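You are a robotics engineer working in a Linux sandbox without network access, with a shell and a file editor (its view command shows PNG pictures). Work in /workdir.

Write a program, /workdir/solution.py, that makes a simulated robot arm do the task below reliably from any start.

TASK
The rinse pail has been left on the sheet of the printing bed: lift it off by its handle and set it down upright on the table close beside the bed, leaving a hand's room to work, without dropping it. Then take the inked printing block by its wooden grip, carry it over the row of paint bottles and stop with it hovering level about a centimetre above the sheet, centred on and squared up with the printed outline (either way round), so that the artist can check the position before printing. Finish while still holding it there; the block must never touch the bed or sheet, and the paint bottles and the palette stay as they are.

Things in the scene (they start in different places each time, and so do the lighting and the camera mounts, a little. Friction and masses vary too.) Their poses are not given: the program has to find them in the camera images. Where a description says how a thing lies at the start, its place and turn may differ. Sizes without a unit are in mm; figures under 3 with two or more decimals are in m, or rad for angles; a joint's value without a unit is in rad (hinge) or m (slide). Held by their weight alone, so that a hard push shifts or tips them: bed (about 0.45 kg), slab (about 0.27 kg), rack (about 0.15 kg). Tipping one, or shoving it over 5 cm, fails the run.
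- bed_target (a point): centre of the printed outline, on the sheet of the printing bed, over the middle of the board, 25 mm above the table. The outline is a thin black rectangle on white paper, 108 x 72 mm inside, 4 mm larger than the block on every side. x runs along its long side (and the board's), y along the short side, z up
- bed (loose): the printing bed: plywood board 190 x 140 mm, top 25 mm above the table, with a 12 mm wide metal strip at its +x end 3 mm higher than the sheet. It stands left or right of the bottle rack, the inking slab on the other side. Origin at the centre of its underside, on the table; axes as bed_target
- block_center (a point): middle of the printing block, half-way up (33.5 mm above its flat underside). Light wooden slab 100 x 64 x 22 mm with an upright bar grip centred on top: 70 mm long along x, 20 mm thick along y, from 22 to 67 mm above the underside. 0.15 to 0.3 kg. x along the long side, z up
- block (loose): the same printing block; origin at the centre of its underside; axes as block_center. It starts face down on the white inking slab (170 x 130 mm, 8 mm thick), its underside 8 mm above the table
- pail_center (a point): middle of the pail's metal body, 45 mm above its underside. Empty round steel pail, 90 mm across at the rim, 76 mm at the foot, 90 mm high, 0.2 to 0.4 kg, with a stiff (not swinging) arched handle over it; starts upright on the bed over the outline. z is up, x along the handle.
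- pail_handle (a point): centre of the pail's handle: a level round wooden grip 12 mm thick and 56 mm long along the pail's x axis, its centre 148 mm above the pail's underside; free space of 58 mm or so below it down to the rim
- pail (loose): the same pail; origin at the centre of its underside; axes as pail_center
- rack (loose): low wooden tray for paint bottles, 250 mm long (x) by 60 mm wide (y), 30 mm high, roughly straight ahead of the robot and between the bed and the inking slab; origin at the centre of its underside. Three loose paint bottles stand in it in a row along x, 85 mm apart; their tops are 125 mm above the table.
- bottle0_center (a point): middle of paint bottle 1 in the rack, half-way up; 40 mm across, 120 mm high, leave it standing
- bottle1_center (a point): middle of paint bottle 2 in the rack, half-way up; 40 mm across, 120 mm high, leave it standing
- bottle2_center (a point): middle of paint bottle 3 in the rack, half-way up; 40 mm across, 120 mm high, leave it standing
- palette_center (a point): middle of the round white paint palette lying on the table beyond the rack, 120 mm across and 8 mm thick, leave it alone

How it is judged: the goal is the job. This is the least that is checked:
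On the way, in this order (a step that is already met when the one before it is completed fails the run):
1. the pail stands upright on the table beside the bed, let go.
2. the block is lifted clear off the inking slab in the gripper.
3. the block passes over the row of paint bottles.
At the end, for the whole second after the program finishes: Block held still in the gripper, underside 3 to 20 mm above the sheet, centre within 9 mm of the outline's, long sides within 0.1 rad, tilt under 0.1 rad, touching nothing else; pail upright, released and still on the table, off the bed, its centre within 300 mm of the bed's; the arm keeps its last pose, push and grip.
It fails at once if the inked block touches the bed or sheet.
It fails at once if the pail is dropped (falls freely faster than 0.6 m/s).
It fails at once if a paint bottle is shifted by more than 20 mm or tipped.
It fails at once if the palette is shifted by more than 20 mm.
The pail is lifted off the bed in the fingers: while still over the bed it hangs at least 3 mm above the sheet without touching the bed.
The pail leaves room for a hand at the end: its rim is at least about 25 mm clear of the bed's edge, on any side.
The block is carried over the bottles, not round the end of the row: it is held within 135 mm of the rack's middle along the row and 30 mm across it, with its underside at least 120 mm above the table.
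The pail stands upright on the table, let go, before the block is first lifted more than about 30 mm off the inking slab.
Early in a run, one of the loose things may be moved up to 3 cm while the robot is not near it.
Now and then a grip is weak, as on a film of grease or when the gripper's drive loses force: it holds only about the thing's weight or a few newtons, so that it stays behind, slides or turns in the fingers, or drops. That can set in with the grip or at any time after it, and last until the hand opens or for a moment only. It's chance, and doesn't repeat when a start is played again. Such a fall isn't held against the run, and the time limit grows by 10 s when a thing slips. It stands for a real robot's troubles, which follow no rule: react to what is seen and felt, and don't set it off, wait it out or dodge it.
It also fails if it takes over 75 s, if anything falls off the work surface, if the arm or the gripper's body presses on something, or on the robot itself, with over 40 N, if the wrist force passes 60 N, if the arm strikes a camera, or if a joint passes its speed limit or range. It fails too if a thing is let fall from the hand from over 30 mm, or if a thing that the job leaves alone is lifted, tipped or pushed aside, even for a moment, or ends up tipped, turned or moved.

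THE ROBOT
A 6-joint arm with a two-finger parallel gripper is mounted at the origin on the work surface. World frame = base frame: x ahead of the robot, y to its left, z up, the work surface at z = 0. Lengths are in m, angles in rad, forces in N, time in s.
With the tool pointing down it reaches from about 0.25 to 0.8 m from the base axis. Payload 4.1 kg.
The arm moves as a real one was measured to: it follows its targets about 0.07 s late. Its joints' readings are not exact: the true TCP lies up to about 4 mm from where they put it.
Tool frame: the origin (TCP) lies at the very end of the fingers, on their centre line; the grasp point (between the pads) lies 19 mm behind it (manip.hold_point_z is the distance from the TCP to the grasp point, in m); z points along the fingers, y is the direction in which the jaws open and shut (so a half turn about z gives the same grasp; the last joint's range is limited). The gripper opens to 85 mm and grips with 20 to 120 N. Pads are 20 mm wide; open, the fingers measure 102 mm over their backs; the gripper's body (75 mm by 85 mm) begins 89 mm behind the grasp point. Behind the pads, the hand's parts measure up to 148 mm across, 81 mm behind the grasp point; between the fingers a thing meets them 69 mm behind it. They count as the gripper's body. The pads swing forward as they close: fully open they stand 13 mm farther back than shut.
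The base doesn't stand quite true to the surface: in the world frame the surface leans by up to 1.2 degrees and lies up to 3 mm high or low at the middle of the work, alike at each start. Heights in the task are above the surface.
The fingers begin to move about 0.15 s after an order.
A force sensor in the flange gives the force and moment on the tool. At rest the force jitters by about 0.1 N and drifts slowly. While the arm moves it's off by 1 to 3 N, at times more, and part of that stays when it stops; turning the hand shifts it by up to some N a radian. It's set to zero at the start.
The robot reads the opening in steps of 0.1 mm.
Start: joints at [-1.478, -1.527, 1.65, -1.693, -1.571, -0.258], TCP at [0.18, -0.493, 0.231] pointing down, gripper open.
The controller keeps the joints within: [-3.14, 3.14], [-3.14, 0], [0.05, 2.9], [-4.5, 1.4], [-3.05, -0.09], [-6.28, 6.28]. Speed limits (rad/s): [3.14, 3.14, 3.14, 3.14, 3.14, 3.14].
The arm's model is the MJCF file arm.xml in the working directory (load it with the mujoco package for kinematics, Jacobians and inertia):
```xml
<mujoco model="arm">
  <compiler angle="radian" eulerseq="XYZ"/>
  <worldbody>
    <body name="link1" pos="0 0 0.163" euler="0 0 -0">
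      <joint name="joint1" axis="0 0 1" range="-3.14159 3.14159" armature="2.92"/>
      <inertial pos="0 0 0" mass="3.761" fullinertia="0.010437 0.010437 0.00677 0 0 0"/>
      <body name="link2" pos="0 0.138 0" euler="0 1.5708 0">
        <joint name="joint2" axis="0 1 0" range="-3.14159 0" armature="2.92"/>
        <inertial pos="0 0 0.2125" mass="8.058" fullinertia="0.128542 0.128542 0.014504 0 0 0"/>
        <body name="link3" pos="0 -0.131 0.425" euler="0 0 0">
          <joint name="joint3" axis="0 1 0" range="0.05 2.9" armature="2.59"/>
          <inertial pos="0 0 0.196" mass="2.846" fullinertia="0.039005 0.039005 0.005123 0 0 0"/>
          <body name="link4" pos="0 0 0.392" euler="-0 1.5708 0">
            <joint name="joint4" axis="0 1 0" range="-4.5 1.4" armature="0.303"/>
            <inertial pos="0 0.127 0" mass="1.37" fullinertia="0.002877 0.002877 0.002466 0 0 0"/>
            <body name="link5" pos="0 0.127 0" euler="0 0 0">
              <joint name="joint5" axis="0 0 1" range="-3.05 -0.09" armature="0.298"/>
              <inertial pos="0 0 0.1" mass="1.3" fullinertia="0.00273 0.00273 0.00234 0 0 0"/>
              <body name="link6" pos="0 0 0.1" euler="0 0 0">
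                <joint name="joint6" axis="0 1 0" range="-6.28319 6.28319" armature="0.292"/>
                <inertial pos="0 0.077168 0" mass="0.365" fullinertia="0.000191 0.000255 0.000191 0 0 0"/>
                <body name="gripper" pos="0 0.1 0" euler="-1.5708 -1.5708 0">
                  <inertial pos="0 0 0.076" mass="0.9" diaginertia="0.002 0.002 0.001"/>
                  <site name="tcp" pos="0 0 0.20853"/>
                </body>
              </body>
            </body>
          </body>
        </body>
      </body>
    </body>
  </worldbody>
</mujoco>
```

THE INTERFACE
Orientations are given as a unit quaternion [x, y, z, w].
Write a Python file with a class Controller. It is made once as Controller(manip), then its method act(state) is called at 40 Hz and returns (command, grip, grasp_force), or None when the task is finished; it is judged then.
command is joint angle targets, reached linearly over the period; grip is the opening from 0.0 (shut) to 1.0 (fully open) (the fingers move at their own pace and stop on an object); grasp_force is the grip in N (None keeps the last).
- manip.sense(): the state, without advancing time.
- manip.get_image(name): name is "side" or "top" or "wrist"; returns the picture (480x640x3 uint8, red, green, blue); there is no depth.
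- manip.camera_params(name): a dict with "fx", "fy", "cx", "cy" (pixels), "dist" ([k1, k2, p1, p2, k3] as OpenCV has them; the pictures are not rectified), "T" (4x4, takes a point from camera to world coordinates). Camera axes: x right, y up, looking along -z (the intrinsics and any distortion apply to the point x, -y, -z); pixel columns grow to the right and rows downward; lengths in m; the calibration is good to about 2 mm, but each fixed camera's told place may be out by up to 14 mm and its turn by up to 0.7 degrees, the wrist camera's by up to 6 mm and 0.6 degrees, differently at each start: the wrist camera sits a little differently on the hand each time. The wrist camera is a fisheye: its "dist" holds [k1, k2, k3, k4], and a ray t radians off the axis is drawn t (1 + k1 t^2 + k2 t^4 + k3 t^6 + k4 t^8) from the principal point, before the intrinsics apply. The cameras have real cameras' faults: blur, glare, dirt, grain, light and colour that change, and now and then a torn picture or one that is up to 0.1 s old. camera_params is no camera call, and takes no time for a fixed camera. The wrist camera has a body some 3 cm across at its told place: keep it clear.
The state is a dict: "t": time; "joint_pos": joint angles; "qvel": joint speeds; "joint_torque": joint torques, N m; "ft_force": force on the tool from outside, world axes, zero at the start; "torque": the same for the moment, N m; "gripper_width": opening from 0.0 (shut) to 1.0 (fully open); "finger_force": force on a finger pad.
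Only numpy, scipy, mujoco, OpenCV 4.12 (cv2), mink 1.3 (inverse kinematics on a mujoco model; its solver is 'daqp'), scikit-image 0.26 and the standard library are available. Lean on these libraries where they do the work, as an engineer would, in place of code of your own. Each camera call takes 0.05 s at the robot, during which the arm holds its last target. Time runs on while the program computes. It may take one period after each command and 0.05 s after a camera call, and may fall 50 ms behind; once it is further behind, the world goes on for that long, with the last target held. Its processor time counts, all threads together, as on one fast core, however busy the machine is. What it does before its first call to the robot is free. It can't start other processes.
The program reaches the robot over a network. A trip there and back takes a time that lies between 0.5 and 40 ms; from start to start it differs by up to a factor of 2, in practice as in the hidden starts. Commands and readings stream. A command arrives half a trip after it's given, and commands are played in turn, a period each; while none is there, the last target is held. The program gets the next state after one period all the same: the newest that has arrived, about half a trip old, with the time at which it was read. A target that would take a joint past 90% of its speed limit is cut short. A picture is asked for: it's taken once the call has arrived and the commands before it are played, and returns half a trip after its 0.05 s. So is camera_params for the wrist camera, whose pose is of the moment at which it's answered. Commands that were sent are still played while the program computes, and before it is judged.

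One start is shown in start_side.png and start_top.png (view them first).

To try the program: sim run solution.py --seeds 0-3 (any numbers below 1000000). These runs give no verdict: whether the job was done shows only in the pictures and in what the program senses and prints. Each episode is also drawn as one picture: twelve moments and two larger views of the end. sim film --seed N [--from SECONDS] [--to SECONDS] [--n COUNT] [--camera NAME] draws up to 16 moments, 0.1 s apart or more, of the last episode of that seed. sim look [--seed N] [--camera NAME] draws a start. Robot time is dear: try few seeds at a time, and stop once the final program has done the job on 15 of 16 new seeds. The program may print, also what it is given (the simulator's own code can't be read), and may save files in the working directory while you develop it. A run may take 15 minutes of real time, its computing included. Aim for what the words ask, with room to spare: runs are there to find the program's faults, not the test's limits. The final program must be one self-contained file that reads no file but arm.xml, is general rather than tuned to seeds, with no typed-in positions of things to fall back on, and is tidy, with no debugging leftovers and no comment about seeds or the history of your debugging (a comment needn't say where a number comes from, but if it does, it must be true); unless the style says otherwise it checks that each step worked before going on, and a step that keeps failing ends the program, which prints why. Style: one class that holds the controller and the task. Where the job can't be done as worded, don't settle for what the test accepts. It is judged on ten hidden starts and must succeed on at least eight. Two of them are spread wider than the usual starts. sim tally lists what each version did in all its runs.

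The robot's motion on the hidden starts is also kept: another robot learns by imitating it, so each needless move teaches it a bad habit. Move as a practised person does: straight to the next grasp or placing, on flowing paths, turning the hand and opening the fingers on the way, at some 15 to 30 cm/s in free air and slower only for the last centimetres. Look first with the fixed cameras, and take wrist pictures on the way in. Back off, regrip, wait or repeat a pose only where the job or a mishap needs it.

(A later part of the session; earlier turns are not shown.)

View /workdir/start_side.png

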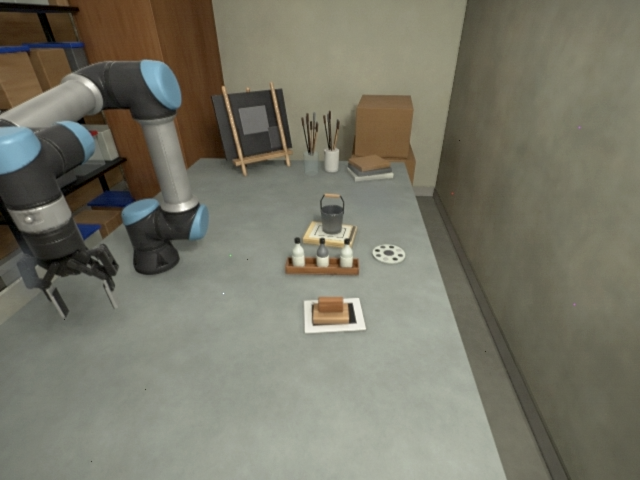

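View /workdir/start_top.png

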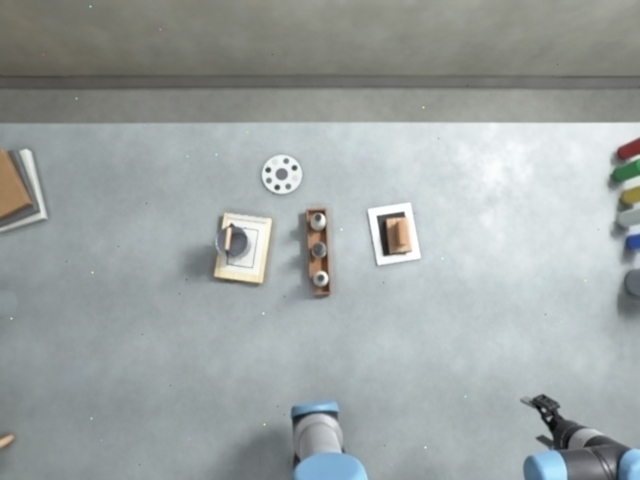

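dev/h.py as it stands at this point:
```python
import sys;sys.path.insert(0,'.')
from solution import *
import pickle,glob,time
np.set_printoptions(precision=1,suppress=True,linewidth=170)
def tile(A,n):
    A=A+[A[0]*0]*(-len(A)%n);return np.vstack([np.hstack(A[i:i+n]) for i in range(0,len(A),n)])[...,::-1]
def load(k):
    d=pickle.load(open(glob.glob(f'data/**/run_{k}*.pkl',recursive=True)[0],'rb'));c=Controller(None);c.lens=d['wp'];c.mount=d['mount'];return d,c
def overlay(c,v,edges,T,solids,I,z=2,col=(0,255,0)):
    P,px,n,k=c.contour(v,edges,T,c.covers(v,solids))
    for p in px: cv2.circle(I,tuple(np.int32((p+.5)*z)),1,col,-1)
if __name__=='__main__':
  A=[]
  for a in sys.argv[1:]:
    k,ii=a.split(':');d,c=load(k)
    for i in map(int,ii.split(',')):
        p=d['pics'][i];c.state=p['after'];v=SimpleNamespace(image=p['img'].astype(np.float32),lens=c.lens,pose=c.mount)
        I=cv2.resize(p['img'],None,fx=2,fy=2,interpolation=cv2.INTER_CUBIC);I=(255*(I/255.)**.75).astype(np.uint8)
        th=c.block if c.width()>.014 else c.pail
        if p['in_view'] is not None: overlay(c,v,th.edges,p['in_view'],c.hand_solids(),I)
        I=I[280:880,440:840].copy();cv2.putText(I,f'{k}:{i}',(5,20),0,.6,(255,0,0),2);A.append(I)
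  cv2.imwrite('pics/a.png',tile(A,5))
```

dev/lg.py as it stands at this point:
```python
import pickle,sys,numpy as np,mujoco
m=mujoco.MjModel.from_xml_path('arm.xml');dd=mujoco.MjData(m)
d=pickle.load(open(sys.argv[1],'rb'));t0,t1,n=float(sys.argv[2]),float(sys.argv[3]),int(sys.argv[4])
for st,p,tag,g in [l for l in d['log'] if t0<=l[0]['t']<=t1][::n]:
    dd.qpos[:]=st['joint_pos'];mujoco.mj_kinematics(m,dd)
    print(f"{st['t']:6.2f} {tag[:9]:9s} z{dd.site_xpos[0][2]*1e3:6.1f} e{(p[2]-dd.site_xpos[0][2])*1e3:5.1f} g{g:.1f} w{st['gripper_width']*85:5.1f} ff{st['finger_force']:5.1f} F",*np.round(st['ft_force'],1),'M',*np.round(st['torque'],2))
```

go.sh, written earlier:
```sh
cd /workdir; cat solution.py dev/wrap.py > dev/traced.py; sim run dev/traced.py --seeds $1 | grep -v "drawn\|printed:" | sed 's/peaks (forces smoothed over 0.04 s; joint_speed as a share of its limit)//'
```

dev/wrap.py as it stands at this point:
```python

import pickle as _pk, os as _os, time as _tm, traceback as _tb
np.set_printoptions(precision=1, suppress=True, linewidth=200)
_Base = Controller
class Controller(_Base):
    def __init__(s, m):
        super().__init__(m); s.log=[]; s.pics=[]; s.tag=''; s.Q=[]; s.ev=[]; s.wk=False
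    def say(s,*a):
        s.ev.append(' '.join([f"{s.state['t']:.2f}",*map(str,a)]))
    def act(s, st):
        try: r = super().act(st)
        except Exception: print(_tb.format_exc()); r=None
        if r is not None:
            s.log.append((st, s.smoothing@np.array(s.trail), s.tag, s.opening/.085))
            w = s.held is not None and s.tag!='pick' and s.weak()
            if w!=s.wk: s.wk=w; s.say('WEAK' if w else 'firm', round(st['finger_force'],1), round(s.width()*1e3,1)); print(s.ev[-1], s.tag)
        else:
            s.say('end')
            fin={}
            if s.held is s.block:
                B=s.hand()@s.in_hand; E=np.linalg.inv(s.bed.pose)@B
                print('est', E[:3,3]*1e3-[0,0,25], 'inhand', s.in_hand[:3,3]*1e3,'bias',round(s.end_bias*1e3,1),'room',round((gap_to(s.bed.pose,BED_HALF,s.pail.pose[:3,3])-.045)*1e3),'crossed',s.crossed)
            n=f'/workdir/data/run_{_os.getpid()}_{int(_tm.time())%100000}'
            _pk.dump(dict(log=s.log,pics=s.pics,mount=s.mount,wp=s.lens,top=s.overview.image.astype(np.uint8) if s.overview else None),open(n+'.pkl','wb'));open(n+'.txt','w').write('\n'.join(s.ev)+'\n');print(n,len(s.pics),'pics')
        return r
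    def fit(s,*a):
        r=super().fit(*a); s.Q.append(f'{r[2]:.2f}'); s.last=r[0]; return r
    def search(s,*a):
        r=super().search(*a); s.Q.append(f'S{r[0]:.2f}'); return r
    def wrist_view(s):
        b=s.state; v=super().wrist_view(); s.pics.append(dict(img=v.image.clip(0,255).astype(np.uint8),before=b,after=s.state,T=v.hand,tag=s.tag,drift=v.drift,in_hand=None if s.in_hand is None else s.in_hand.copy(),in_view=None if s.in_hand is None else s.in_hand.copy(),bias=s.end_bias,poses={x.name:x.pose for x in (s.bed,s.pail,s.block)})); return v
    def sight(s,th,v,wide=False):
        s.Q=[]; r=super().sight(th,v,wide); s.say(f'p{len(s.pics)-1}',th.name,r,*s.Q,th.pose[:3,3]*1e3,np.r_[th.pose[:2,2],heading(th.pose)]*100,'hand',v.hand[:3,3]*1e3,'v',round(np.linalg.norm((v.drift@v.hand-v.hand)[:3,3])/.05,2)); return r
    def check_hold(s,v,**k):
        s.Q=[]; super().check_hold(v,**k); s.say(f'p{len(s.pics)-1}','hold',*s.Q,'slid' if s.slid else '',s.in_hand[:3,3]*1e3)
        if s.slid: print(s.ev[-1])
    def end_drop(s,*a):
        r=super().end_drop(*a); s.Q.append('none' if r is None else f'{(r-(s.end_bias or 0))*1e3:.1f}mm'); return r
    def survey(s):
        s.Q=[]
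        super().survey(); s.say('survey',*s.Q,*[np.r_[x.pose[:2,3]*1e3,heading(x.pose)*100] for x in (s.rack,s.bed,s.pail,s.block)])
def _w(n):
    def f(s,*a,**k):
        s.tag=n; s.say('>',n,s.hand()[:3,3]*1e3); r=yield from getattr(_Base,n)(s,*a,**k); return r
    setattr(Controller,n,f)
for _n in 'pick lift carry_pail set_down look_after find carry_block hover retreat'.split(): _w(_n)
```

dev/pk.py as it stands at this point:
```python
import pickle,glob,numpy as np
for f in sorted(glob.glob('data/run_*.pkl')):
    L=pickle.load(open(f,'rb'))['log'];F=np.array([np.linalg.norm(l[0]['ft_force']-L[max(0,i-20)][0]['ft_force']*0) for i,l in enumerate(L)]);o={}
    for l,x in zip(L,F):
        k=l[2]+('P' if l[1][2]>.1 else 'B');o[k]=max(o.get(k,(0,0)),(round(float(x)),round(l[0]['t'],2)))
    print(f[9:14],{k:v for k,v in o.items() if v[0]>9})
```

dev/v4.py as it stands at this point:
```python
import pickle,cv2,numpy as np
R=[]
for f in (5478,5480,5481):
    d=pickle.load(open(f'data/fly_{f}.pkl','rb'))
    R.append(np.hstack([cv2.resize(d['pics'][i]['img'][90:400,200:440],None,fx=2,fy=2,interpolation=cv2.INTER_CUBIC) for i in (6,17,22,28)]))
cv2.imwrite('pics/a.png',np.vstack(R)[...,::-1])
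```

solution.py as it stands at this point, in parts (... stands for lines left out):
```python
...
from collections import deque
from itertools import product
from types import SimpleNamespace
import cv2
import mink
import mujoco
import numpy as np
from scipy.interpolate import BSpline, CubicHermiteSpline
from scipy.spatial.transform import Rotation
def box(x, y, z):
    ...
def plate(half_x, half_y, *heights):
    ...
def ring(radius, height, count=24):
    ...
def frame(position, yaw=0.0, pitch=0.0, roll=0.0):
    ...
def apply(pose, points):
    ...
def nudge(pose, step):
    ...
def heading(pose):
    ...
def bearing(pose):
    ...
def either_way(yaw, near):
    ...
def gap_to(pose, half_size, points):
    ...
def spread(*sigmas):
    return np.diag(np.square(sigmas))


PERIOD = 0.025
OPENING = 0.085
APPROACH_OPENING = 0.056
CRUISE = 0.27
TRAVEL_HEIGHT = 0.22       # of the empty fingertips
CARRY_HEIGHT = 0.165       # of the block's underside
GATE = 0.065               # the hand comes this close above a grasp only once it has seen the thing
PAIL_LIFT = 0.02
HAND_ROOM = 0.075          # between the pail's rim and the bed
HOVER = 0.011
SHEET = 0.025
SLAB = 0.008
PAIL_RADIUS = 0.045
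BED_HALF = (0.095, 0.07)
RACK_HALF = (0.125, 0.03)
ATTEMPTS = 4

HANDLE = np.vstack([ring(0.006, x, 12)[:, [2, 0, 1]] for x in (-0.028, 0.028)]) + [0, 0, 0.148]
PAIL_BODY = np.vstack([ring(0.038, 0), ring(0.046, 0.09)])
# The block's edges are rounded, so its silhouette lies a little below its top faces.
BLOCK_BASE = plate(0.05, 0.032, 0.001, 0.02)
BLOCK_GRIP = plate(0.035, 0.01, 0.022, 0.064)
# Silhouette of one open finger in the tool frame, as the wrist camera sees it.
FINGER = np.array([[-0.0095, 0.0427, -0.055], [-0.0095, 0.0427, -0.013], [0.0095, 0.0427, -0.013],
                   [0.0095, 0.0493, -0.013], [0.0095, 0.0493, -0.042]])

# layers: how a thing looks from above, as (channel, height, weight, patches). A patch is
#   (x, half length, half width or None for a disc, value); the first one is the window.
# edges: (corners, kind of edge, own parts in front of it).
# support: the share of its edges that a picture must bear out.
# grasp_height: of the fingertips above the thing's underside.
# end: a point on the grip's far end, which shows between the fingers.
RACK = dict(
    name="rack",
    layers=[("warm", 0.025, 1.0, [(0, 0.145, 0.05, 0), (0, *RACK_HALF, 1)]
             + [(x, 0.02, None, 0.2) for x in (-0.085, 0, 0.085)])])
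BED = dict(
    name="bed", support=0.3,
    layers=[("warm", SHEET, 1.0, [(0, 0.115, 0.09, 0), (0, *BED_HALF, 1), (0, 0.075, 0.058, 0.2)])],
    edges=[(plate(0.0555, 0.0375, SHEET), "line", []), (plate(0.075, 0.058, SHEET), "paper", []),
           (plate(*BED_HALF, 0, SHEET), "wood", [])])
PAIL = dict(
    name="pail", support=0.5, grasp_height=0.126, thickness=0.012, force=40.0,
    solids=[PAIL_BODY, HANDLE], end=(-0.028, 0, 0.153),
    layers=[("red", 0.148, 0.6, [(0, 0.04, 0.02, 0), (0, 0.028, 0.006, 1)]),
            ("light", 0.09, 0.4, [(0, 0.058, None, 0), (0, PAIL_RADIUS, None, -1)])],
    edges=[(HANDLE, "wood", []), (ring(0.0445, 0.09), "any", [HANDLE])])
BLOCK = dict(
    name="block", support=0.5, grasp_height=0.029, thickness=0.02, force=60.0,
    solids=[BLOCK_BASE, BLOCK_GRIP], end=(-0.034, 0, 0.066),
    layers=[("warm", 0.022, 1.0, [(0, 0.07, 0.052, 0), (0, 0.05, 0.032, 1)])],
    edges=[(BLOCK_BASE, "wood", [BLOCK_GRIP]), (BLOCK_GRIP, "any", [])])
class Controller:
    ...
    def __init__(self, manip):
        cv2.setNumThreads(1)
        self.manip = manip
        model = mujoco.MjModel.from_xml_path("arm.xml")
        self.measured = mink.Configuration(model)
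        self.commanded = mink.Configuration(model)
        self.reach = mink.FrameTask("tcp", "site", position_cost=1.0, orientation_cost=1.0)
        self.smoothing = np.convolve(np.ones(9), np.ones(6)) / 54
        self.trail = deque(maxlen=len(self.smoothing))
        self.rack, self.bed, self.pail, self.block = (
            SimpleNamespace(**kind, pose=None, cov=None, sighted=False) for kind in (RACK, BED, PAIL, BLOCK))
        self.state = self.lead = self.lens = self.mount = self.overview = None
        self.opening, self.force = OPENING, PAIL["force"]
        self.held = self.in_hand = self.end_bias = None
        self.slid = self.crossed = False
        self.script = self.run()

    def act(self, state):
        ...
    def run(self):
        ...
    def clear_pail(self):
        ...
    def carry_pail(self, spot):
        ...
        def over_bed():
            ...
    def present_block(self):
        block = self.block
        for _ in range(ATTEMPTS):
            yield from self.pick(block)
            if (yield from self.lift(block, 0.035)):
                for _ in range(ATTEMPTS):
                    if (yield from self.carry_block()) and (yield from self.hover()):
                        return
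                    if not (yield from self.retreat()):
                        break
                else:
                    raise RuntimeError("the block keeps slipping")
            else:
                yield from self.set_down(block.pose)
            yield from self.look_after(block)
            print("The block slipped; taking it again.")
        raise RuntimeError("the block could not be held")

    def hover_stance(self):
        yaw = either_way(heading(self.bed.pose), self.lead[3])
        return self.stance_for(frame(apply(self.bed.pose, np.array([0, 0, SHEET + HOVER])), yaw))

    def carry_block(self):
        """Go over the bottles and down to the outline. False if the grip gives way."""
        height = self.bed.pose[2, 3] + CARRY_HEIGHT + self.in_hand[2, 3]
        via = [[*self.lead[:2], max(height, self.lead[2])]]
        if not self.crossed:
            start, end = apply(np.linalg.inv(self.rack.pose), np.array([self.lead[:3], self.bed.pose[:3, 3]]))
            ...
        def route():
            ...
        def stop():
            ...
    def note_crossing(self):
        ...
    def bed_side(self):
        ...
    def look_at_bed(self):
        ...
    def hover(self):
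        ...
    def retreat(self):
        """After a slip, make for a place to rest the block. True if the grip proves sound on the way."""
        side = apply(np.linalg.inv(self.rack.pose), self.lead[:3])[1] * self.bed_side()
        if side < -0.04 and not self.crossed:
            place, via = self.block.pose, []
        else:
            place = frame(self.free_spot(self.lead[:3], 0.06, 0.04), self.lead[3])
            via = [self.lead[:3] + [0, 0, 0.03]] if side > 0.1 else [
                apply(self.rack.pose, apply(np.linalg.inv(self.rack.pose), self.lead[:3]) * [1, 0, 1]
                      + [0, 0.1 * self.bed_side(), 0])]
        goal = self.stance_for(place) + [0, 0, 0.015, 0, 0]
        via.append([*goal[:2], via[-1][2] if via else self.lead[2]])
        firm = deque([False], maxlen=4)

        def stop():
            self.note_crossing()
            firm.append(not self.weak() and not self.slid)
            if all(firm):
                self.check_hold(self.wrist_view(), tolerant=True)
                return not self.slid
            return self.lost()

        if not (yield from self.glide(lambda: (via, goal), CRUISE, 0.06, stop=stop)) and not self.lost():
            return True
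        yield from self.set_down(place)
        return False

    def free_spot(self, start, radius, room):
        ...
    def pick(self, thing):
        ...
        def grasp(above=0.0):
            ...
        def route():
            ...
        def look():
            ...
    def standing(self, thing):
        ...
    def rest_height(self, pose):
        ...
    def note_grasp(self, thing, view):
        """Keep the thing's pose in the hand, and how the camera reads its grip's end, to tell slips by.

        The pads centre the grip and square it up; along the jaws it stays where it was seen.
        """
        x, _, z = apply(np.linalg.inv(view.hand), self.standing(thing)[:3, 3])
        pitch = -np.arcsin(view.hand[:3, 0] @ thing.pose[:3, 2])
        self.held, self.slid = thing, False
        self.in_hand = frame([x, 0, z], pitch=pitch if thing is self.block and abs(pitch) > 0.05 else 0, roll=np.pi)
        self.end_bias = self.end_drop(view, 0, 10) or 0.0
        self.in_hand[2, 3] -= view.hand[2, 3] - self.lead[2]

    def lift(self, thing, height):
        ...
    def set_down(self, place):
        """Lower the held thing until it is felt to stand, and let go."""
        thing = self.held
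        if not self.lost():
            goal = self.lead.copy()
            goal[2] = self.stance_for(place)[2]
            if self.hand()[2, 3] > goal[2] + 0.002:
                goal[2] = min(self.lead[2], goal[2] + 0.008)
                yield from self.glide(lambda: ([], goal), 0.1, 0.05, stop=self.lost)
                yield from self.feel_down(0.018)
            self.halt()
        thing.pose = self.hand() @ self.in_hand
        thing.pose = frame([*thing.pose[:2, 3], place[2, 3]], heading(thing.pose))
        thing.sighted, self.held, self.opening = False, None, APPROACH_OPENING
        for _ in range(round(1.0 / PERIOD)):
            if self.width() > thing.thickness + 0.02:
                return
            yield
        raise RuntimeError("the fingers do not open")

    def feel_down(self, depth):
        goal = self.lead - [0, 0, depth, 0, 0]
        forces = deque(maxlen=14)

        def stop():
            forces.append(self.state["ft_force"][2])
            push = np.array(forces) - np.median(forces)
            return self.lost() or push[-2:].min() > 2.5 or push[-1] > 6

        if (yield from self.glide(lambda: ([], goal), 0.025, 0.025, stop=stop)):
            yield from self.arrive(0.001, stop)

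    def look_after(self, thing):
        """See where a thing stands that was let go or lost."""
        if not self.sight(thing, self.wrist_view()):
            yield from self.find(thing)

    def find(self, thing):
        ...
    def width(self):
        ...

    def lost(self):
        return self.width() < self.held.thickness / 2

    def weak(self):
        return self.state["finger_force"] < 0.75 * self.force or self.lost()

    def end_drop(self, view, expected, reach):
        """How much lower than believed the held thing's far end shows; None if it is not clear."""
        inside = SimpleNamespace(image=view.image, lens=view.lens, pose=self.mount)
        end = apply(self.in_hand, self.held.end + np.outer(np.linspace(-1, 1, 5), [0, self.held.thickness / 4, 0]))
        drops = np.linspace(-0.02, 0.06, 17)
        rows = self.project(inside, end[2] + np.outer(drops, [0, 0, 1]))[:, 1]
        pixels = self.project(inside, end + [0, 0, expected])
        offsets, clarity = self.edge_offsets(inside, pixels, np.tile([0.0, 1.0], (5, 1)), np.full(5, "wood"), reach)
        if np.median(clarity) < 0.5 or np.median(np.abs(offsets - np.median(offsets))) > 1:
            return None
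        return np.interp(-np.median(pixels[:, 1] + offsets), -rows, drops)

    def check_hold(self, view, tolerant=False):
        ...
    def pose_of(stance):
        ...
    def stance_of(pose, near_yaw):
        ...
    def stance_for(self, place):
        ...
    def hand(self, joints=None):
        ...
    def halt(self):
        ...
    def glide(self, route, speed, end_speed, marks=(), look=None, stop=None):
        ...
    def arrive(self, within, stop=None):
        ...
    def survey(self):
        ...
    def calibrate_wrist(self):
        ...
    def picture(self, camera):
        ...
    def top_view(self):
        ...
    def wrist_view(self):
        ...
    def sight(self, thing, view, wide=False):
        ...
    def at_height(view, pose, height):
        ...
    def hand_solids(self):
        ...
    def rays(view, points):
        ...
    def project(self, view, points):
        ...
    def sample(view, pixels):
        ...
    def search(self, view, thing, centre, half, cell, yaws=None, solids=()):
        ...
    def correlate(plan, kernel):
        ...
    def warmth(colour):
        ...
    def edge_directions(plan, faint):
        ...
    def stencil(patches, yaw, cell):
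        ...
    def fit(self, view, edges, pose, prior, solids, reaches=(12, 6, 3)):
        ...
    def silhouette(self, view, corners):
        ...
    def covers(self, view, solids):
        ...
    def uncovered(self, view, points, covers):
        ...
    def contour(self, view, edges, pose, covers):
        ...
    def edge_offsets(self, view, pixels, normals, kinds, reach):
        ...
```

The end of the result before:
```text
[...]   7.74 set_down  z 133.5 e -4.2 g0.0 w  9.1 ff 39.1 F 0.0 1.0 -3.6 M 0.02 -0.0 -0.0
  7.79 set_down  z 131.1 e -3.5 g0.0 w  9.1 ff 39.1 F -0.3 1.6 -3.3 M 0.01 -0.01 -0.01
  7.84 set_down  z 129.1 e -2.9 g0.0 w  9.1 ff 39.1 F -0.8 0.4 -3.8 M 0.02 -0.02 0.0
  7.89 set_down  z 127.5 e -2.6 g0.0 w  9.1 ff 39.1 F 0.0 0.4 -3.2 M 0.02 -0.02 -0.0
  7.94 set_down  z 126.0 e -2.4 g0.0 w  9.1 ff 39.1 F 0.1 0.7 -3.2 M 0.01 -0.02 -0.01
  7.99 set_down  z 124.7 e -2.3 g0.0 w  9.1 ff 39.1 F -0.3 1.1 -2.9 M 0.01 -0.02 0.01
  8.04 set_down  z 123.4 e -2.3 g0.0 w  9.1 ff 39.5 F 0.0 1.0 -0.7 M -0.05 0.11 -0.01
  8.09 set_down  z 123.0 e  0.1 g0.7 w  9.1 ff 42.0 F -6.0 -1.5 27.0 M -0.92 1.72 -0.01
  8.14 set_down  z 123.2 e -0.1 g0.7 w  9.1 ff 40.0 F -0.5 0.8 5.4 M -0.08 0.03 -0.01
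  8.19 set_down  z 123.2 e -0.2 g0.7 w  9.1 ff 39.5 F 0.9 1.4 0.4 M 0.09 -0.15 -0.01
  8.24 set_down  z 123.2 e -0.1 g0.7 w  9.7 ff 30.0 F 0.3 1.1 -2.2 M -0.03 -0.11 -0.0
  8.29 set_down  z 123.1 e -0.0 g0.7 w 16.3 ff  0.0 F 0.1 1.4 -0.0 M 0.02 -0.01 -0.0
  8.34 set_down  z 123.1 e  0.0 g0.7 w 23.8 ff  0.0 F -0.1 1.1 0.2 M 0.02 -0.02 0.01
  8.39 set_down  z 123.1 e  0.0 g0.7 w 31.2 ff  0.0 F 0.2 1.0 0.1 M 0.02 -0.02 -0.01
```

```bash
cd /workdir; python - <<'E'
s=open('solution.py').read()
def rep(a,b):
    global s
    assert s.count(a)==1,(s.count(a),a); s=s.replace(a,b)
def between(a,b,new):
    global s
    i=s.index(a);j=s.index(b,i);s=s[:i]+new+s[j:]
rep("end=(-0.028, 0, 0.153)","end=(-0.028, 0, 0.152), play=0.009")
rep("end=(-0.034, 0, 0.066)","end=(-0.034, 0, 0.0645), play=0.006")
rep("# end: a point on the grip's far end, which shows between the fingers.","""# end: a point on the grip's far end, which shows between the fingers.
# play: how far that end may seem to sink before it counts as a slip.""")
rep("        self.slid = self.crossed = False","        self.sunk, self.slid, self.crossed = 0.0, False, False")
rep("""Keep the thing's pose in the hand, and how the camera reads its grip's end, to tell slips by.""","Keep the thing's pose in the hand.")
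rep("self.held, self.slid = thing, False","self.held, self.end_bias, self.sunk, self.slid = thing, None, 0.0, False")
rep("        self.end_bias = self.end_drop(view, 0, 10) or 0.0\n","")
between("    def end_drop","    # Motion",'''    def end_drop(self, view, expected, reach, kind):
        """How much lower than believed the held thing's far end shows; None if it is not clear."""
        end = apply(self.in_hand, self.held.end + np.outer(np.linspace(-1, 1, 5), [0, self.held.thickness / 4, 0]))
        drops = np.linspace(-0.02, 0.06, 17)
        rows = self.project(view, end[2] + np.outer(drops, [0, 0, 1]))[:, 1]
        pixels = self.project(view, end + [0, 0, expected])
        offsets, clarity = self.edge_offsets(view, pixels, np.tile([0.0, 1.0], (5, 1)), np.full(5, kind), reach)
        if np.median(clarity) < 0.5 or np.median(np.abs(offsets - np.median(offsets))) > 1:
            return None
        return np.interp(-np.median(pixels[:, 1] + offsets), -rows, drops)

    def check_hold(self, view, forgive=False):
        """See how far the held thing has slid down in the fingers, and keep its pose there.

        With forgive, a slide counts as a slip only if it leaves too little of the grip between the pads.
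        """
        def support(drop):
            return self.fit(view, self.held.edges, nudge(self.in_hand, [0, 0, drop, 0, 0, 0]),
                            spread(0.001, 0.001, 0.001, 0.01, 0.015, 0.01), self.hand_solids(), (4, 3))[2]

        view = SimpleNamespace(image=view.image, lens=view.lens, pose=self.mount)
        bias = self.end_bias or 0.0
        drop = self.end_drop(view, bias, 6, "wood")
        if drop is None:
            drop = self.end_drop(view, bias + 0.017, 18, "wood")
            if drop is None or support(drop - bias) < support(0) + 0.05:
                return
        drop -= bias
        if self.end_bias is None and drop < self.held.play:
            self.end_bias = drop
        elif drop > 0.002:
            self.in_hand[2, 3] += drop
            self.sunk += drop
        if forgive:
            self.sunk = 0.0
        self.slid = self.sunk > self.held.play or self.in_hand[2, 3] - self.held.grasp_height > 0.018

''')
rep("tolerant=True","forgive=True")
rep("""                goal[2] = min(self.lead[2], goal[2] + 0.008)
                yield from self.glide(lambda: ([], goal), 0.1, 0.05, stop=self.lost)
                yield from self.feel_down(0.018)
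""","""                yield from self.feel_down(goal)
""")
between("    def feel_down","    def look_after",'''    def feel_down(self, landing):
        """Go down towards a stance, slowly at the last, until the held thing is felt to touch."""
        forces = deque(maxlen=12)

        def touched():
            forces.append(self.state["ft_force"][2])
            near = self.hand()[2, 3] < landing[2] + 0.007
            return self.lost() or forces[-1] - np.median(forces) > (2.2 if near else 5)

        above, below = landing.copy(), landing - [0, 0, 0.012, 0, 0]
        above[2] = min(self.lead[2], landing[2] + 0.006)
        if (yield from self.glide(lambda: ([], above), 0.1, 0.025, stop=touched)):
            yield from self.glide(lambda: ([], below), 0.013, 0.013, stop=touched)

''')
rep("thing.sighted, self.held, self.opening = False, None, APPROACH_OPENING","""thing.cov, thing.sighted = spread(0.003, 0.003, 0.005, 0.012, 0.012, 0.03), not self.lost()
        self.held, self.opening = None, APPROACH_OPENING""")
rep("""            via = [self.lead[:3] + [0, 0, 0.03]] if side > 0.1 else [
                apply(self.rack.pose, apply(np.linalg.inv(self.rack.pose), self.lead[:3]) * [1, 0, 1]
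                      + [0, 0.1 * self.bed_side(), 0])]
""","""            onward = max(0.1 - side, 0) * self.bed_side() * self.rack.pose[:2, 1]
            via = [[*(self.lead[:2] + onward), max(self.lead[2], self.hover_stance()[2] + 0.03)]]
""")
open('solution.py','w').write(s)
w=open('dev/wrap.py').read().replace("round(s.end_bias*1e3,1)","round((s.end_bias or 0)*1e3,1)")
open('dev/wrap.py','w').write(w)
E
cat > dev/t9.py <<'E'
import sys;sys.path.insert(0,'dev')
from h import *
# replay of in-hand checks, also with the believed pose raised to mimic slides
for f in sorted(glob.glob('data/run_*.pkl')):
  d,c=load(f[9:14]);P=d['pics'];o=[]
  for fake in (0,.005,.008,.012,.02):
    o=[]
    for i,p in enumerate(P):
        if p['tag'] not in('lift','carry_block','hover','retreat'):continue
        c.state=p['after'];c.held=c.block if c.width()>.014 else c.pail
        if p['tag']=='lift': ih=p['in_hand'].copy();c.end_bias=None;bias=None
        c.in_hand=ih.copy();c.in_hand[2,3]-=fake;c.sunk=0;c.slid=False;c.end_bias=bias;z=c.in_hand[2,3]
        c.check_hold(SimpleNamespace(image=p['img'].astype(np.float32),lens=c.lens))
        if p['tag']=='lift' and fake==0: bias=c.end_bias;o.append(f'|{c.held.name[0]} b{(bias or 0)*1e3:.1f}')
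        o.append(f"{(c.in_hand[2,3]-z)*1e3:.0f}"+'!'*bool(c.slid))
    print(f[9:14],fake,*o)
E
python dev/t9.py
```

```text
22592 0 |p b0.3 0 |b b2.0 0 0 0 0 0
22592 0.005 0 7! 7! 7! 0 0
22592 0.008 0 10! 10! 10! 10! 0
22592 0.012 12! 14! 14! 14! 14! 14!
22592 0.02 20! 22! 22! 22! 22! 15!
22595 0 |p b2.5 0 |b b-0.0 0 0 0 0 0
22595 0.005 0 0 0 0 0 0
22595 0.008 11! 8! 6! 8! 8! 0
22595 0.012 14! 12! 10! 12! 12! 0
22595 0.02 22! 20! 0 20! 20! 0
22596 0 |p b-3.0 0 |b b-1.5 0 0 0 0 0
22596 0.005 0 0 0 0 0 0
22596 0.008 0 6! 7! 7! 7! 0
22596 0.012 0 10! 11! 11! 11! 11!
22596 0.02 17! 0 0 0 0 0
22599 0 |p b-0.7 0 |b b2.9 0 |b b3.1 0 |b b2.8 0 |b b2.9 0
22599 0.005 0 8! 0 8! 8!
22599 0.008 0 11! 0 0 0
22599 0.012 0 15! 15! 15! 15!
22599 0.02 0 23! 23! 23! 23!
25856 0 |p b-0.6 0 |b b0.8 0 3 3 3 |b b0.0 0 0 0 0 0
25856 0.005 0 0 9! 9! 9! 0 0 0 0 0
25856 0.008 0 9! 12! 12! 12! 8! 8! 8! 8! 0
25856 0.012 12! 0 0 0 0 0 0 0 0 0
25856 0.02 20! 0 0 0 0 20! 20! 0 20! 20!
25997 0 |p b0.0 0 |b b-1.7 0 0 0 0 0
25997 0.005 0 0 0 0 0 0
25997 0.008 0 6! 6! 6! 6! 0
25997 0.012 0 0 0 0 0 0
25997 0.02 14! 18! 18! 18! 18! 11!
26107 0 |p b-1.5 0 |b b-2.5 0 0 0 0 0
26107 0.005 0 0 0 0 0 0
26107 0.008 0 0 0 0 0 0
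26107 0.012 10! 10! 10! 10! 10! 0
26107 0.02 19! 18! 0 0 0 18!
29233 0 |p b-3.8 0 |b b-1.5 0 0 0 0 0 |b b-0.4 0 0 0 0 0
29233 0.005 0 0 0 0 0 0 0 0 0 0 0
29233 0.008 0 6! 6! 0 0 0 8! 8! 0 7! 0
29233 0.012 0 10! 10! 0 0 0 12! 0 0 11! 11!
29233 0.02 16! 0 0 0 0 0 0 20! 0 0 0
```

```bash
cd /workdir; mv data/run_* data/old/; bash dev/go.sh 0,8-18 | cut -c1-150
```

```text
seed 0: ran (18.53 s, 0.36 s of it while the program computed)
  : {'wrist_N': 5.41, 'joint_speed': 0.32}
    The block hovers over the outline.
    est [ 0.2 -0.  11.2] inhand [-0.3  0.  28.6] bias 2.3 room 73 crossed True
    /workdir/data/run_3458_15437 15 pics
seed 8: ran (19.32 s, 0.36 s of it while the program computed)
  : {'wrist_N': 5.5, 'joint_speed': 0.23}
    The block hovers over the outline.
    est [ 0.  -0.6 11.8] inhand [-0.2  0.  30.6] bias -1.6 room 76 crossed True
    /workdir/data/run_3460_15437 15 pics
seed 9: ran (17.24 s, 0.35 s of it while the program computed)
  : {'wrist_N': 5.12, 'joint_speed': 0.24}
    The block hovers over the outline.
    est [ 0.5 -0.1 11.9] inhand [-0.8  0.  28.9] bias -0.3 room 79 crossed True
    /workdir/data/run_3462_15437 15 pics
seed 10: ran (17.57 s, 0.35 s of it while the program computed)
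  : {'wrist_N': 11.57, 'joint_speed': 0.32}
    The block hovers over the outline.
    est [ 0.2 -0.3 11.9] inhand [ 0.3  0.  29.3] bias 1.3 room 76 crossed True
    /workdir/data/run_3463_15437 15 pics
seed 11: ran (18.9 s, 0.37 s of it while the program computed)
  : {'wrist_N': 8.24, 'joint_speed': 0.34}
    The block hovers over the outline.
    est [ 0.2 -0.5 12.1] inhand [-0.3  0.  29.9] bias 0.9 room 72 crossed True
    /workdir/data/run_7063_15460 15 pics
seed 12: ran (17.18 s, 0.37 s of it while the program computed)
  : {'wrist_N': 5.3, 'joint_speed': 0.28}
    The block hovers over the outline.
    est [-0.2  0.4 11.9] inhand [ 0.   0.  27.8] bias -1.5 room 74 crossed True
    /workdir/data/run_7066_15457 15 pics
seed 13: ran (16.82 s, 0.35 s of it while the program computed)
  : {'wrist_N': 5.7, 'joint_speed': 0.2}
    The block hovers over the outline.
    est [ 0.4  0.1 12.5] inhand [-0.6  0.  29.6] bias -0.3 room 78 crossed True
    /workdir/data/run_7069_15458 15 pics
seed 14: ran (19.64 s, 0.42 s of it while the program computed)
  : {'wrist_N': 5.81, 'joint_speed': 0.2}
    11.90 WEAK 45.8 18.2 set_down
    13.25 firm 43.4 18.2 set_down
    The block slipped; taking it again.
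    The block hovers over the outline.
    est [ 0.3  0.3 12.2] inhand [-0.8  0.  29.1] bias 0.5 room 72 crossed True
    /workdir/data/run_7072_15463 18 pics
seed 15: ran (18.12 s, 0.38 s of it while the program computed)
  : {'wrist_N': 12.94, 'joint_speed': 0.34}
    The block hovers over the outline.
    est [-0.2 -0.5 12.6] inhand [ 0.2  0.  28.9] bias 0.7 room 72 crossed True
    /workdir/data/run_10366_15477 15 pics
seed 16: ran (16.97 s, 0.36 s of it while the program computed)
  : {'wrist_N': 6.34, 'joint_speed': 0.38}
    The block hovers over the outline.
    est [-0.1  0.3 12.1] inhand [-0.5  0.  29.2] bias 0.3 room 77 crossed True
    /workdir/data/run_10532_15478 15 pics
seed 17: ran (18.77 s, 0.36 s of it while the program computed)
  : {'wrist_N': 6.88, 'joint_speed': 0.29}
    15.47 WEAK 20.0 19.2 retreat
    15.54 firm 65.8 17.0 retreat
    The block hovers over the outline.
    est [ 0.2 -0.3 12.4] inhand [-0.5  0.  36.2] bias -0.4 room 73 crossed True
    /workdir/data/run_10879_15482 17 pics
seed 18: ran (16.72 s, 0.42 s of it while the program computed)
  : {'wrist_N': 7.64, 'joint_speed': 0.52}
    The block hovers over the outline.
    est [-0.1  0.7 13.1] inhand [ 0.3  0.  29.7] bias -1.6 room 74 crossed True
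    /workdir/data/run_11456_15483 15 pics
12 run
```

```bash
cd /workdir; tail -n 18 data/run_10879*.txt; python dev/lg.py data/run_10879*.pkl 15.35 16.4 2; sed -n 18,34p data/run_7072*.txt; python dev/lg.py data/run_7072*.pkl 11.6 14.2 3; ls -t pics | head -13
cat > dev/fin.py <<'E'
import sys;sys.path.insert(0,'dev')
from h import *
A=[]
for f in sorted(glob.glob('data/run_*.pkl'))[:24]:
    d=pickle.load(open(f,'rb'));p=d['pics'][-1];I=(255*(p['img']/255.)**.8).astype(np.uint8)[70:420,200:440];I=cv2.resize(I,None,fx=1.3,fy=1.3);cv2.putText(I,f[9:14],(5,20),0,.6,(255,0,0),2);A.append(I)
cv2.imwrite('pics/a.png',tile(A,6))
E
python dev/fin.py
```

View /workdir/pics/a.png

```text
13.57 > carry_block [ 455.1 -214.8   60.5]
15.34 p11 hold 0.4mm  [-0.5  0.  29.6]
15.34 p11 bed True 0.87 [518.3 251.5  -2.9] [-2.2  1.9 -8. ] hand [498.5 107.  191.4] v 0.27
15.47 > retreat [502.5 136.3 190.7]
15.47 WEAK 20.0 19.2
15.54 firm 65.8 17.0
15.68 p12 hold none 6.6mm 0.75 0.52  [-0.5  0.  36.2]
15.68 > carry_block [514.2 186.1 183. ]
15.78 p13 hold -0.1mm  [-0.5  0.  36.2]
15.78 p13 bed True 0.83 [518.  251.5  -2.7] [-1.7  2.2 -7.9] hand [515.9 188.9 182. ] v 0.07
16.18 p14 hold -0.1mm  [-0.5  0.  36.2]
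16.18 p14 bed True 0.97 [517.6 251.4  -2.8] [-1.7  2.5 -8. ] hand [534.  227.2 174. ] v 0.18
16.72 p15 hold -0.2mm  [-0.5  0.  36.2]
16.72 p15 bed True 0.88 [516.8 251.8  -3. ] [-1.5  2.5 -8.1] hand [518.2 250.8 113.8] v 0.11
17.14 > hover [516.6 252.5  80.6]
17.46 p16 hold -0.2mm  [-0.5  0.  36.2]
17.46 p16 bed True 0.84 [516.3 252.   -4.4] [-1.3  2.5 -8.2] hand [516.5 252.6  69.7] v 0.02
17.46 end
 15.37 carry_blo z 191.3 e -0.3 g0.0 w 17.7 ff 61.1 F -1.2 2.1 -2.4 M 0.72 -0.14 -0.04
 15.42 carry_blo z 191.1 e -1.1 g0.0 w 17.7 ff 60.8 F -1.8 -6.2 -1.8 M -0.64 0.02 -0.03
 15.47 retreat   z 190.7 e -2.5 g0.0 w 19.2 ff 20.0 F -0.6 -2.5 -0.2 M -0.14 -0.06 -0.04
 15.52 retreat   z 189.9 e -4.0 g0.0 w 19.2 ff 17.4 F -1.7 -1.1 -1.1 M 0.04 -0.08 -0.05
 15.57 retreat   z 188.2 e -4.8 g0.0 w 17.0 ff 65.8 F -3.0 -0.1 -1.9 M 0.16 0.01 -0.04
 15.62 carry_blo z 185.9 e -4.7 g0.0 w 17.0 ff 65.8 F -2.7 -0.3 -2.8 M 0.25 0.11 -0.03
 15.80 carry_blo z 181.1 e -1.3 g0.0 w 17.0 ff 65.8 F -0.6 -0.3 -1.9 M 0.22 -0.27 -0.05
 15.85 carry_blo z 180.6 e -1.6 g0.0 w 17.0 ff 65.8 F -4.1 -2.8 -1.9 M -0.25 0.42 -0.03
 15.90 carry_blo z 179.8 e -1.1 g0.0 w 17.0 ff 65.8 F -1.8 -0.9 -2.5 M -0.0 -0.04 -0.05
 15.95 carry_blo z 179.1 e -1.1 g0.0 w 17.0 ff 65.8 F 0.3 -1.3 -2.6 M -0.01 -0.35 -0.06
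 16.00 carry_blo z 178.5 e -2.4 g0.0 w 17.0 ff 65.8 F 1.0 -1.6 -2.2 M -0.06 -0.47 -0.04
 16.05 carry_blo z 177.5 e -5.0 g0.0 w 17.0 ff 65.8 F 0.0 -1.9 -1.9 M -0.02 -0.4 -0.04
 16.10 carry_blo z 175.6 e -8.5 g0.0 w 17.0 ff 65.8 F -0.6 -2.1 -2.5 M 0.08 -0.22 -0.03
 16.23 carry_blo z 169.5 e -9.2 g0.0 w 17.0 ff 65.8 F -0.8 -3.5 -1.2 M -0.17 -0.14 -0.03
 16.27 carry_blo z 166.7 e-14.0 g0.0 w 17.0 ff 65.8 F -1.4 -2.6 -0.4 M -0.04 -0.2 -0.03
 16.32 carry_blo z 160.6 e-15.6 g0.0 w 17.0 ff 65.8 F -2.1 -0.6 -1.6 M 0.13 0.0 -0.03
 16.38 carry_blo z 153.0 e-15.4 g0.0 w 17.0 ff 65.8 F -1.8 -0.9 -1.7 M 0.14 0.01 -0.03
9.59 p6 block True S2.05 0.71 [486.6 307.7   5.1] [-0.1 -0.2 37. ] hand [496.3 271.4 184.3] v 0.25
10.00 p7 block True 0.93 [487.  306.2   5.6] [-0.5  0.4 36.8] hand [487.  304.3 127.9] v 0.17
10.38 p8 block True 0.94 [486.3 305.8   5.5] [-0.4  0.7 36.6] hand [486.5 307.4  88.6] v 0.11
11.07 p9 block True 0.87 [485.8 305.5   4.8] [-0.5  0.6 36.5] hand [486.  306.1  35.8] v 0.03
11.42 > lift [486.3 306.1  34.8]
11.90 p10 hold -0.5mm  [-0.3  0.  29.7]
11.90 > set_down [486.2 306.2  60.3]
11.90 WEAK 45.8 18.2
13.25 firm 43.4 18.2
13.60 > look_after [486.  306.1  34.8]
13.68 p11 block True 0.79 [485.1 306.    4.4] [-0.2  0.1 35.8] hand [486.  306.1  34.8] v 0.0
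13.68 > pick [486.  306.1  34.8]
13.84 p12 block True 0.86 [485.1 305.9   4.3] [-0.3  0.2 35.9] hand [486.  306.1  34.8] v 0.0
14.19 > lift [485.3 306.2  33.8]
14.68 p13 hold 0.5mm  [-0.8  0.  29.1]
14.68 > carry_block [485.2 306.1  59.2]
16.46 p14 hold -0.1mm  [-0.8  0.  29.1]
 11.62 lift      z  36.0 e  7.1 g0.0 w 17.5 ff 60.3 F 1.3 0.2 -2.6 M -0.0 -0.02 -0.01
 11.69 lift      z  39.9 e 11.1 g0.0 w 17.5 ff 60.3 F 1.0 0.1 -3.1 M 0.01 -0.02 -0.02
 11.77 lift      z  46.8 e 12.5 g0.0 w 17.8 ff 55.5 F 0.3 -0.1 -3.2 M 0.01 -0.02 -0.02
 11.93 set_down  z  61.3 e  3.9 g0.0 w 18.2 ff 43.5 F 1.0 0.8 -1.1 M 0.02 -0.05 -0.01
 12.00 set_down  z  63.0 e  4.4 g0.0 w 18.2 ff 43.5 F 0.2 0.2 -3.0 M -0.02 0.03 -0.01
 12.07 set_down  z  66.4 e -0.4 g0.0 w 18.2 ff 43.5 F 0.4 0.1 -1.6 M 0.01 -0.02 -0.01
 12.15 set_down  z  66.9 e -4.5 g0.0 w 18.2 ff 43.5 F 0.4 0.6 -1.3 M 0.01 -0.01 -0.02
 12.22 set_down  z  64.2 e -5.9 g0.0 w 18.2 ff 43.5 F 1.0 1.2 -2.2 M 0.01 -0.02 -0.03
 12.30 set_down  z  60.2 e -5.6 g0.0 w 18.2 ff 43.5 F 1.3 0.5 -1.6 M 0.03 -0.02 -0.02
 12.38 set_down  z  56.2 e -5.0 g0.0 w 18.2 ff 43.5 F 0.5 0.6 -2.1 M 0.02 -0.03 -0.02
 12.45 set_down  z  52.7 e -4.4 g0.0 w 18.2 ff 43.5 F 0.8 0.2 -1.9 M 0.02 -0.02 -0.01
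 12.53 set_down  z  49.5 e -3.9 g0.0 w 18.2 ff 43.5 F 1.2 0.2 -2.2 M 0.01 -0.01 -0.02
 12.60 set_down  z  46.7 e -3.4 g0.0 w 18.2 ff 43.5 F 0.7 0.3 -1.7 M 0.02 -0.02 -0.01
 12.68 set_down  z  44.2 e -2.7 g0.0 w 18.2 ff 43.5 F 1.0 0.1 -1.3 M 0.02 -0.02 -0.02
 12.75 set_down  z  42.1 e -2.0 g0.0 w 18.2 ff 43.5 F 1.0 0.6 -2.0 M 0.01 -0.01 -0.01
 12.82 set_down  z  40.5 e -1.5 g0.0 w 18.2 ff 43.5 F 0.8 1.0 -1.7 M 0.02 -0.02 -0.01
 12.90 set_down  z  39.3 e -1.3 g0.0 w 18.2 ff 43.5 F 0.6 0.8 -1.6 M 0.02 -0.02 -0.02
 12.97 set_down  z  38.3 e -1.2 g0.0 w 18.2 ff 43.5 F 0.4 0.7 -1.6 M 0.01 -0.01 -0.02
 13.05 set_down  z  37.4 e -1.3 g0.0 w 18.2 ff 43.5 F 0.4 0.5 -1.8 M 0.01 -0.02 -0.02
 13.12 set_down  z  36.4 e -1.3 g0.0 w 18.2 ff 43.5 F 0.5 0.4 -1.8 M 0.01 -0.01 -0.01
 13.20 set_down  z  35.4 e -1.3 g0.0 w 18.2 ff 43.5 F 0.7 0.8 -1.8 M 0.01 -0.02 -0.01
 13.28 set_down  z  34.7 e  0.2 g0.7 w 18.2 ff 43.6 F -1.2 1.6 5.1 M 0.05 0.41 -0.04
 13.35 set_down  z  34.6 e  0.2 g0.7 w 18.2 ff 42.8 F 0.5 0.6 -1.1 M -0.04 -0.08 -0.01
 13.43 set_down  z  34.7 e  0.1 g0.7 w 18.2 ff 42.7 F 0.4 0.6 -1.8 M 0.03 -0.03 -0.01
 13.50 set_down  z  34.8 e  0.0 g0.7 w 27.9 ff  0.0 F 0.3 0.4 0.1 M 0.02 -0.03 -0.03
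 13.57 set_down  z  34.8 e  0.0 g0.7 w 39.1 ff  0.0 F 0.3 0.4 0.4 M 0.02 -0.02 -0.02
 13.73 pick      z  34.8 e -0.2 g0.0 w 56.0 ff  0.0 F 0.2 0.5 0.0 M 0.02 -0.02 -0.01
 13.89 pick      z  34.7 e -0.4 g0.0 w 56.0 ff  0.0 F 0.1 0.8 -0.2 M 0.02 -0.01 -0.01
 13.97 pick      z  34.5 e -0.7 g0.0 w 48.8 ff  0.0 F 0.6 0.4 0.1 M 0.03 -0.02 -0.01
 14.04 pick      z  34.0 e -0.6 g0.0 w 37.6 ff  0.0 F 0.9 0.6 -0.3 M 0.02 0.0 -0.03
 14.12 pick      z  33.6 e -0.2 g0.0 w 26.4 ff  0.0 F 0.7 0.5 -0.2 M 0.03 -0.01 -0.03
 14.19 lift      z  33.8 e -0.4 g0.0 w 17.7 ff 61.5 F -1.0 1.1 5.9 M -0.13 0.33 -0.03
film_40_18.png
film_40_17.png
film_40_16.png
film_40_15.png
film_40_14.png
film_40_13.png
film_40_12.png
film_40_11.png
film_40_10.png
film_40_9.png
film_40_8.png
film_40_0.png
a.png
```

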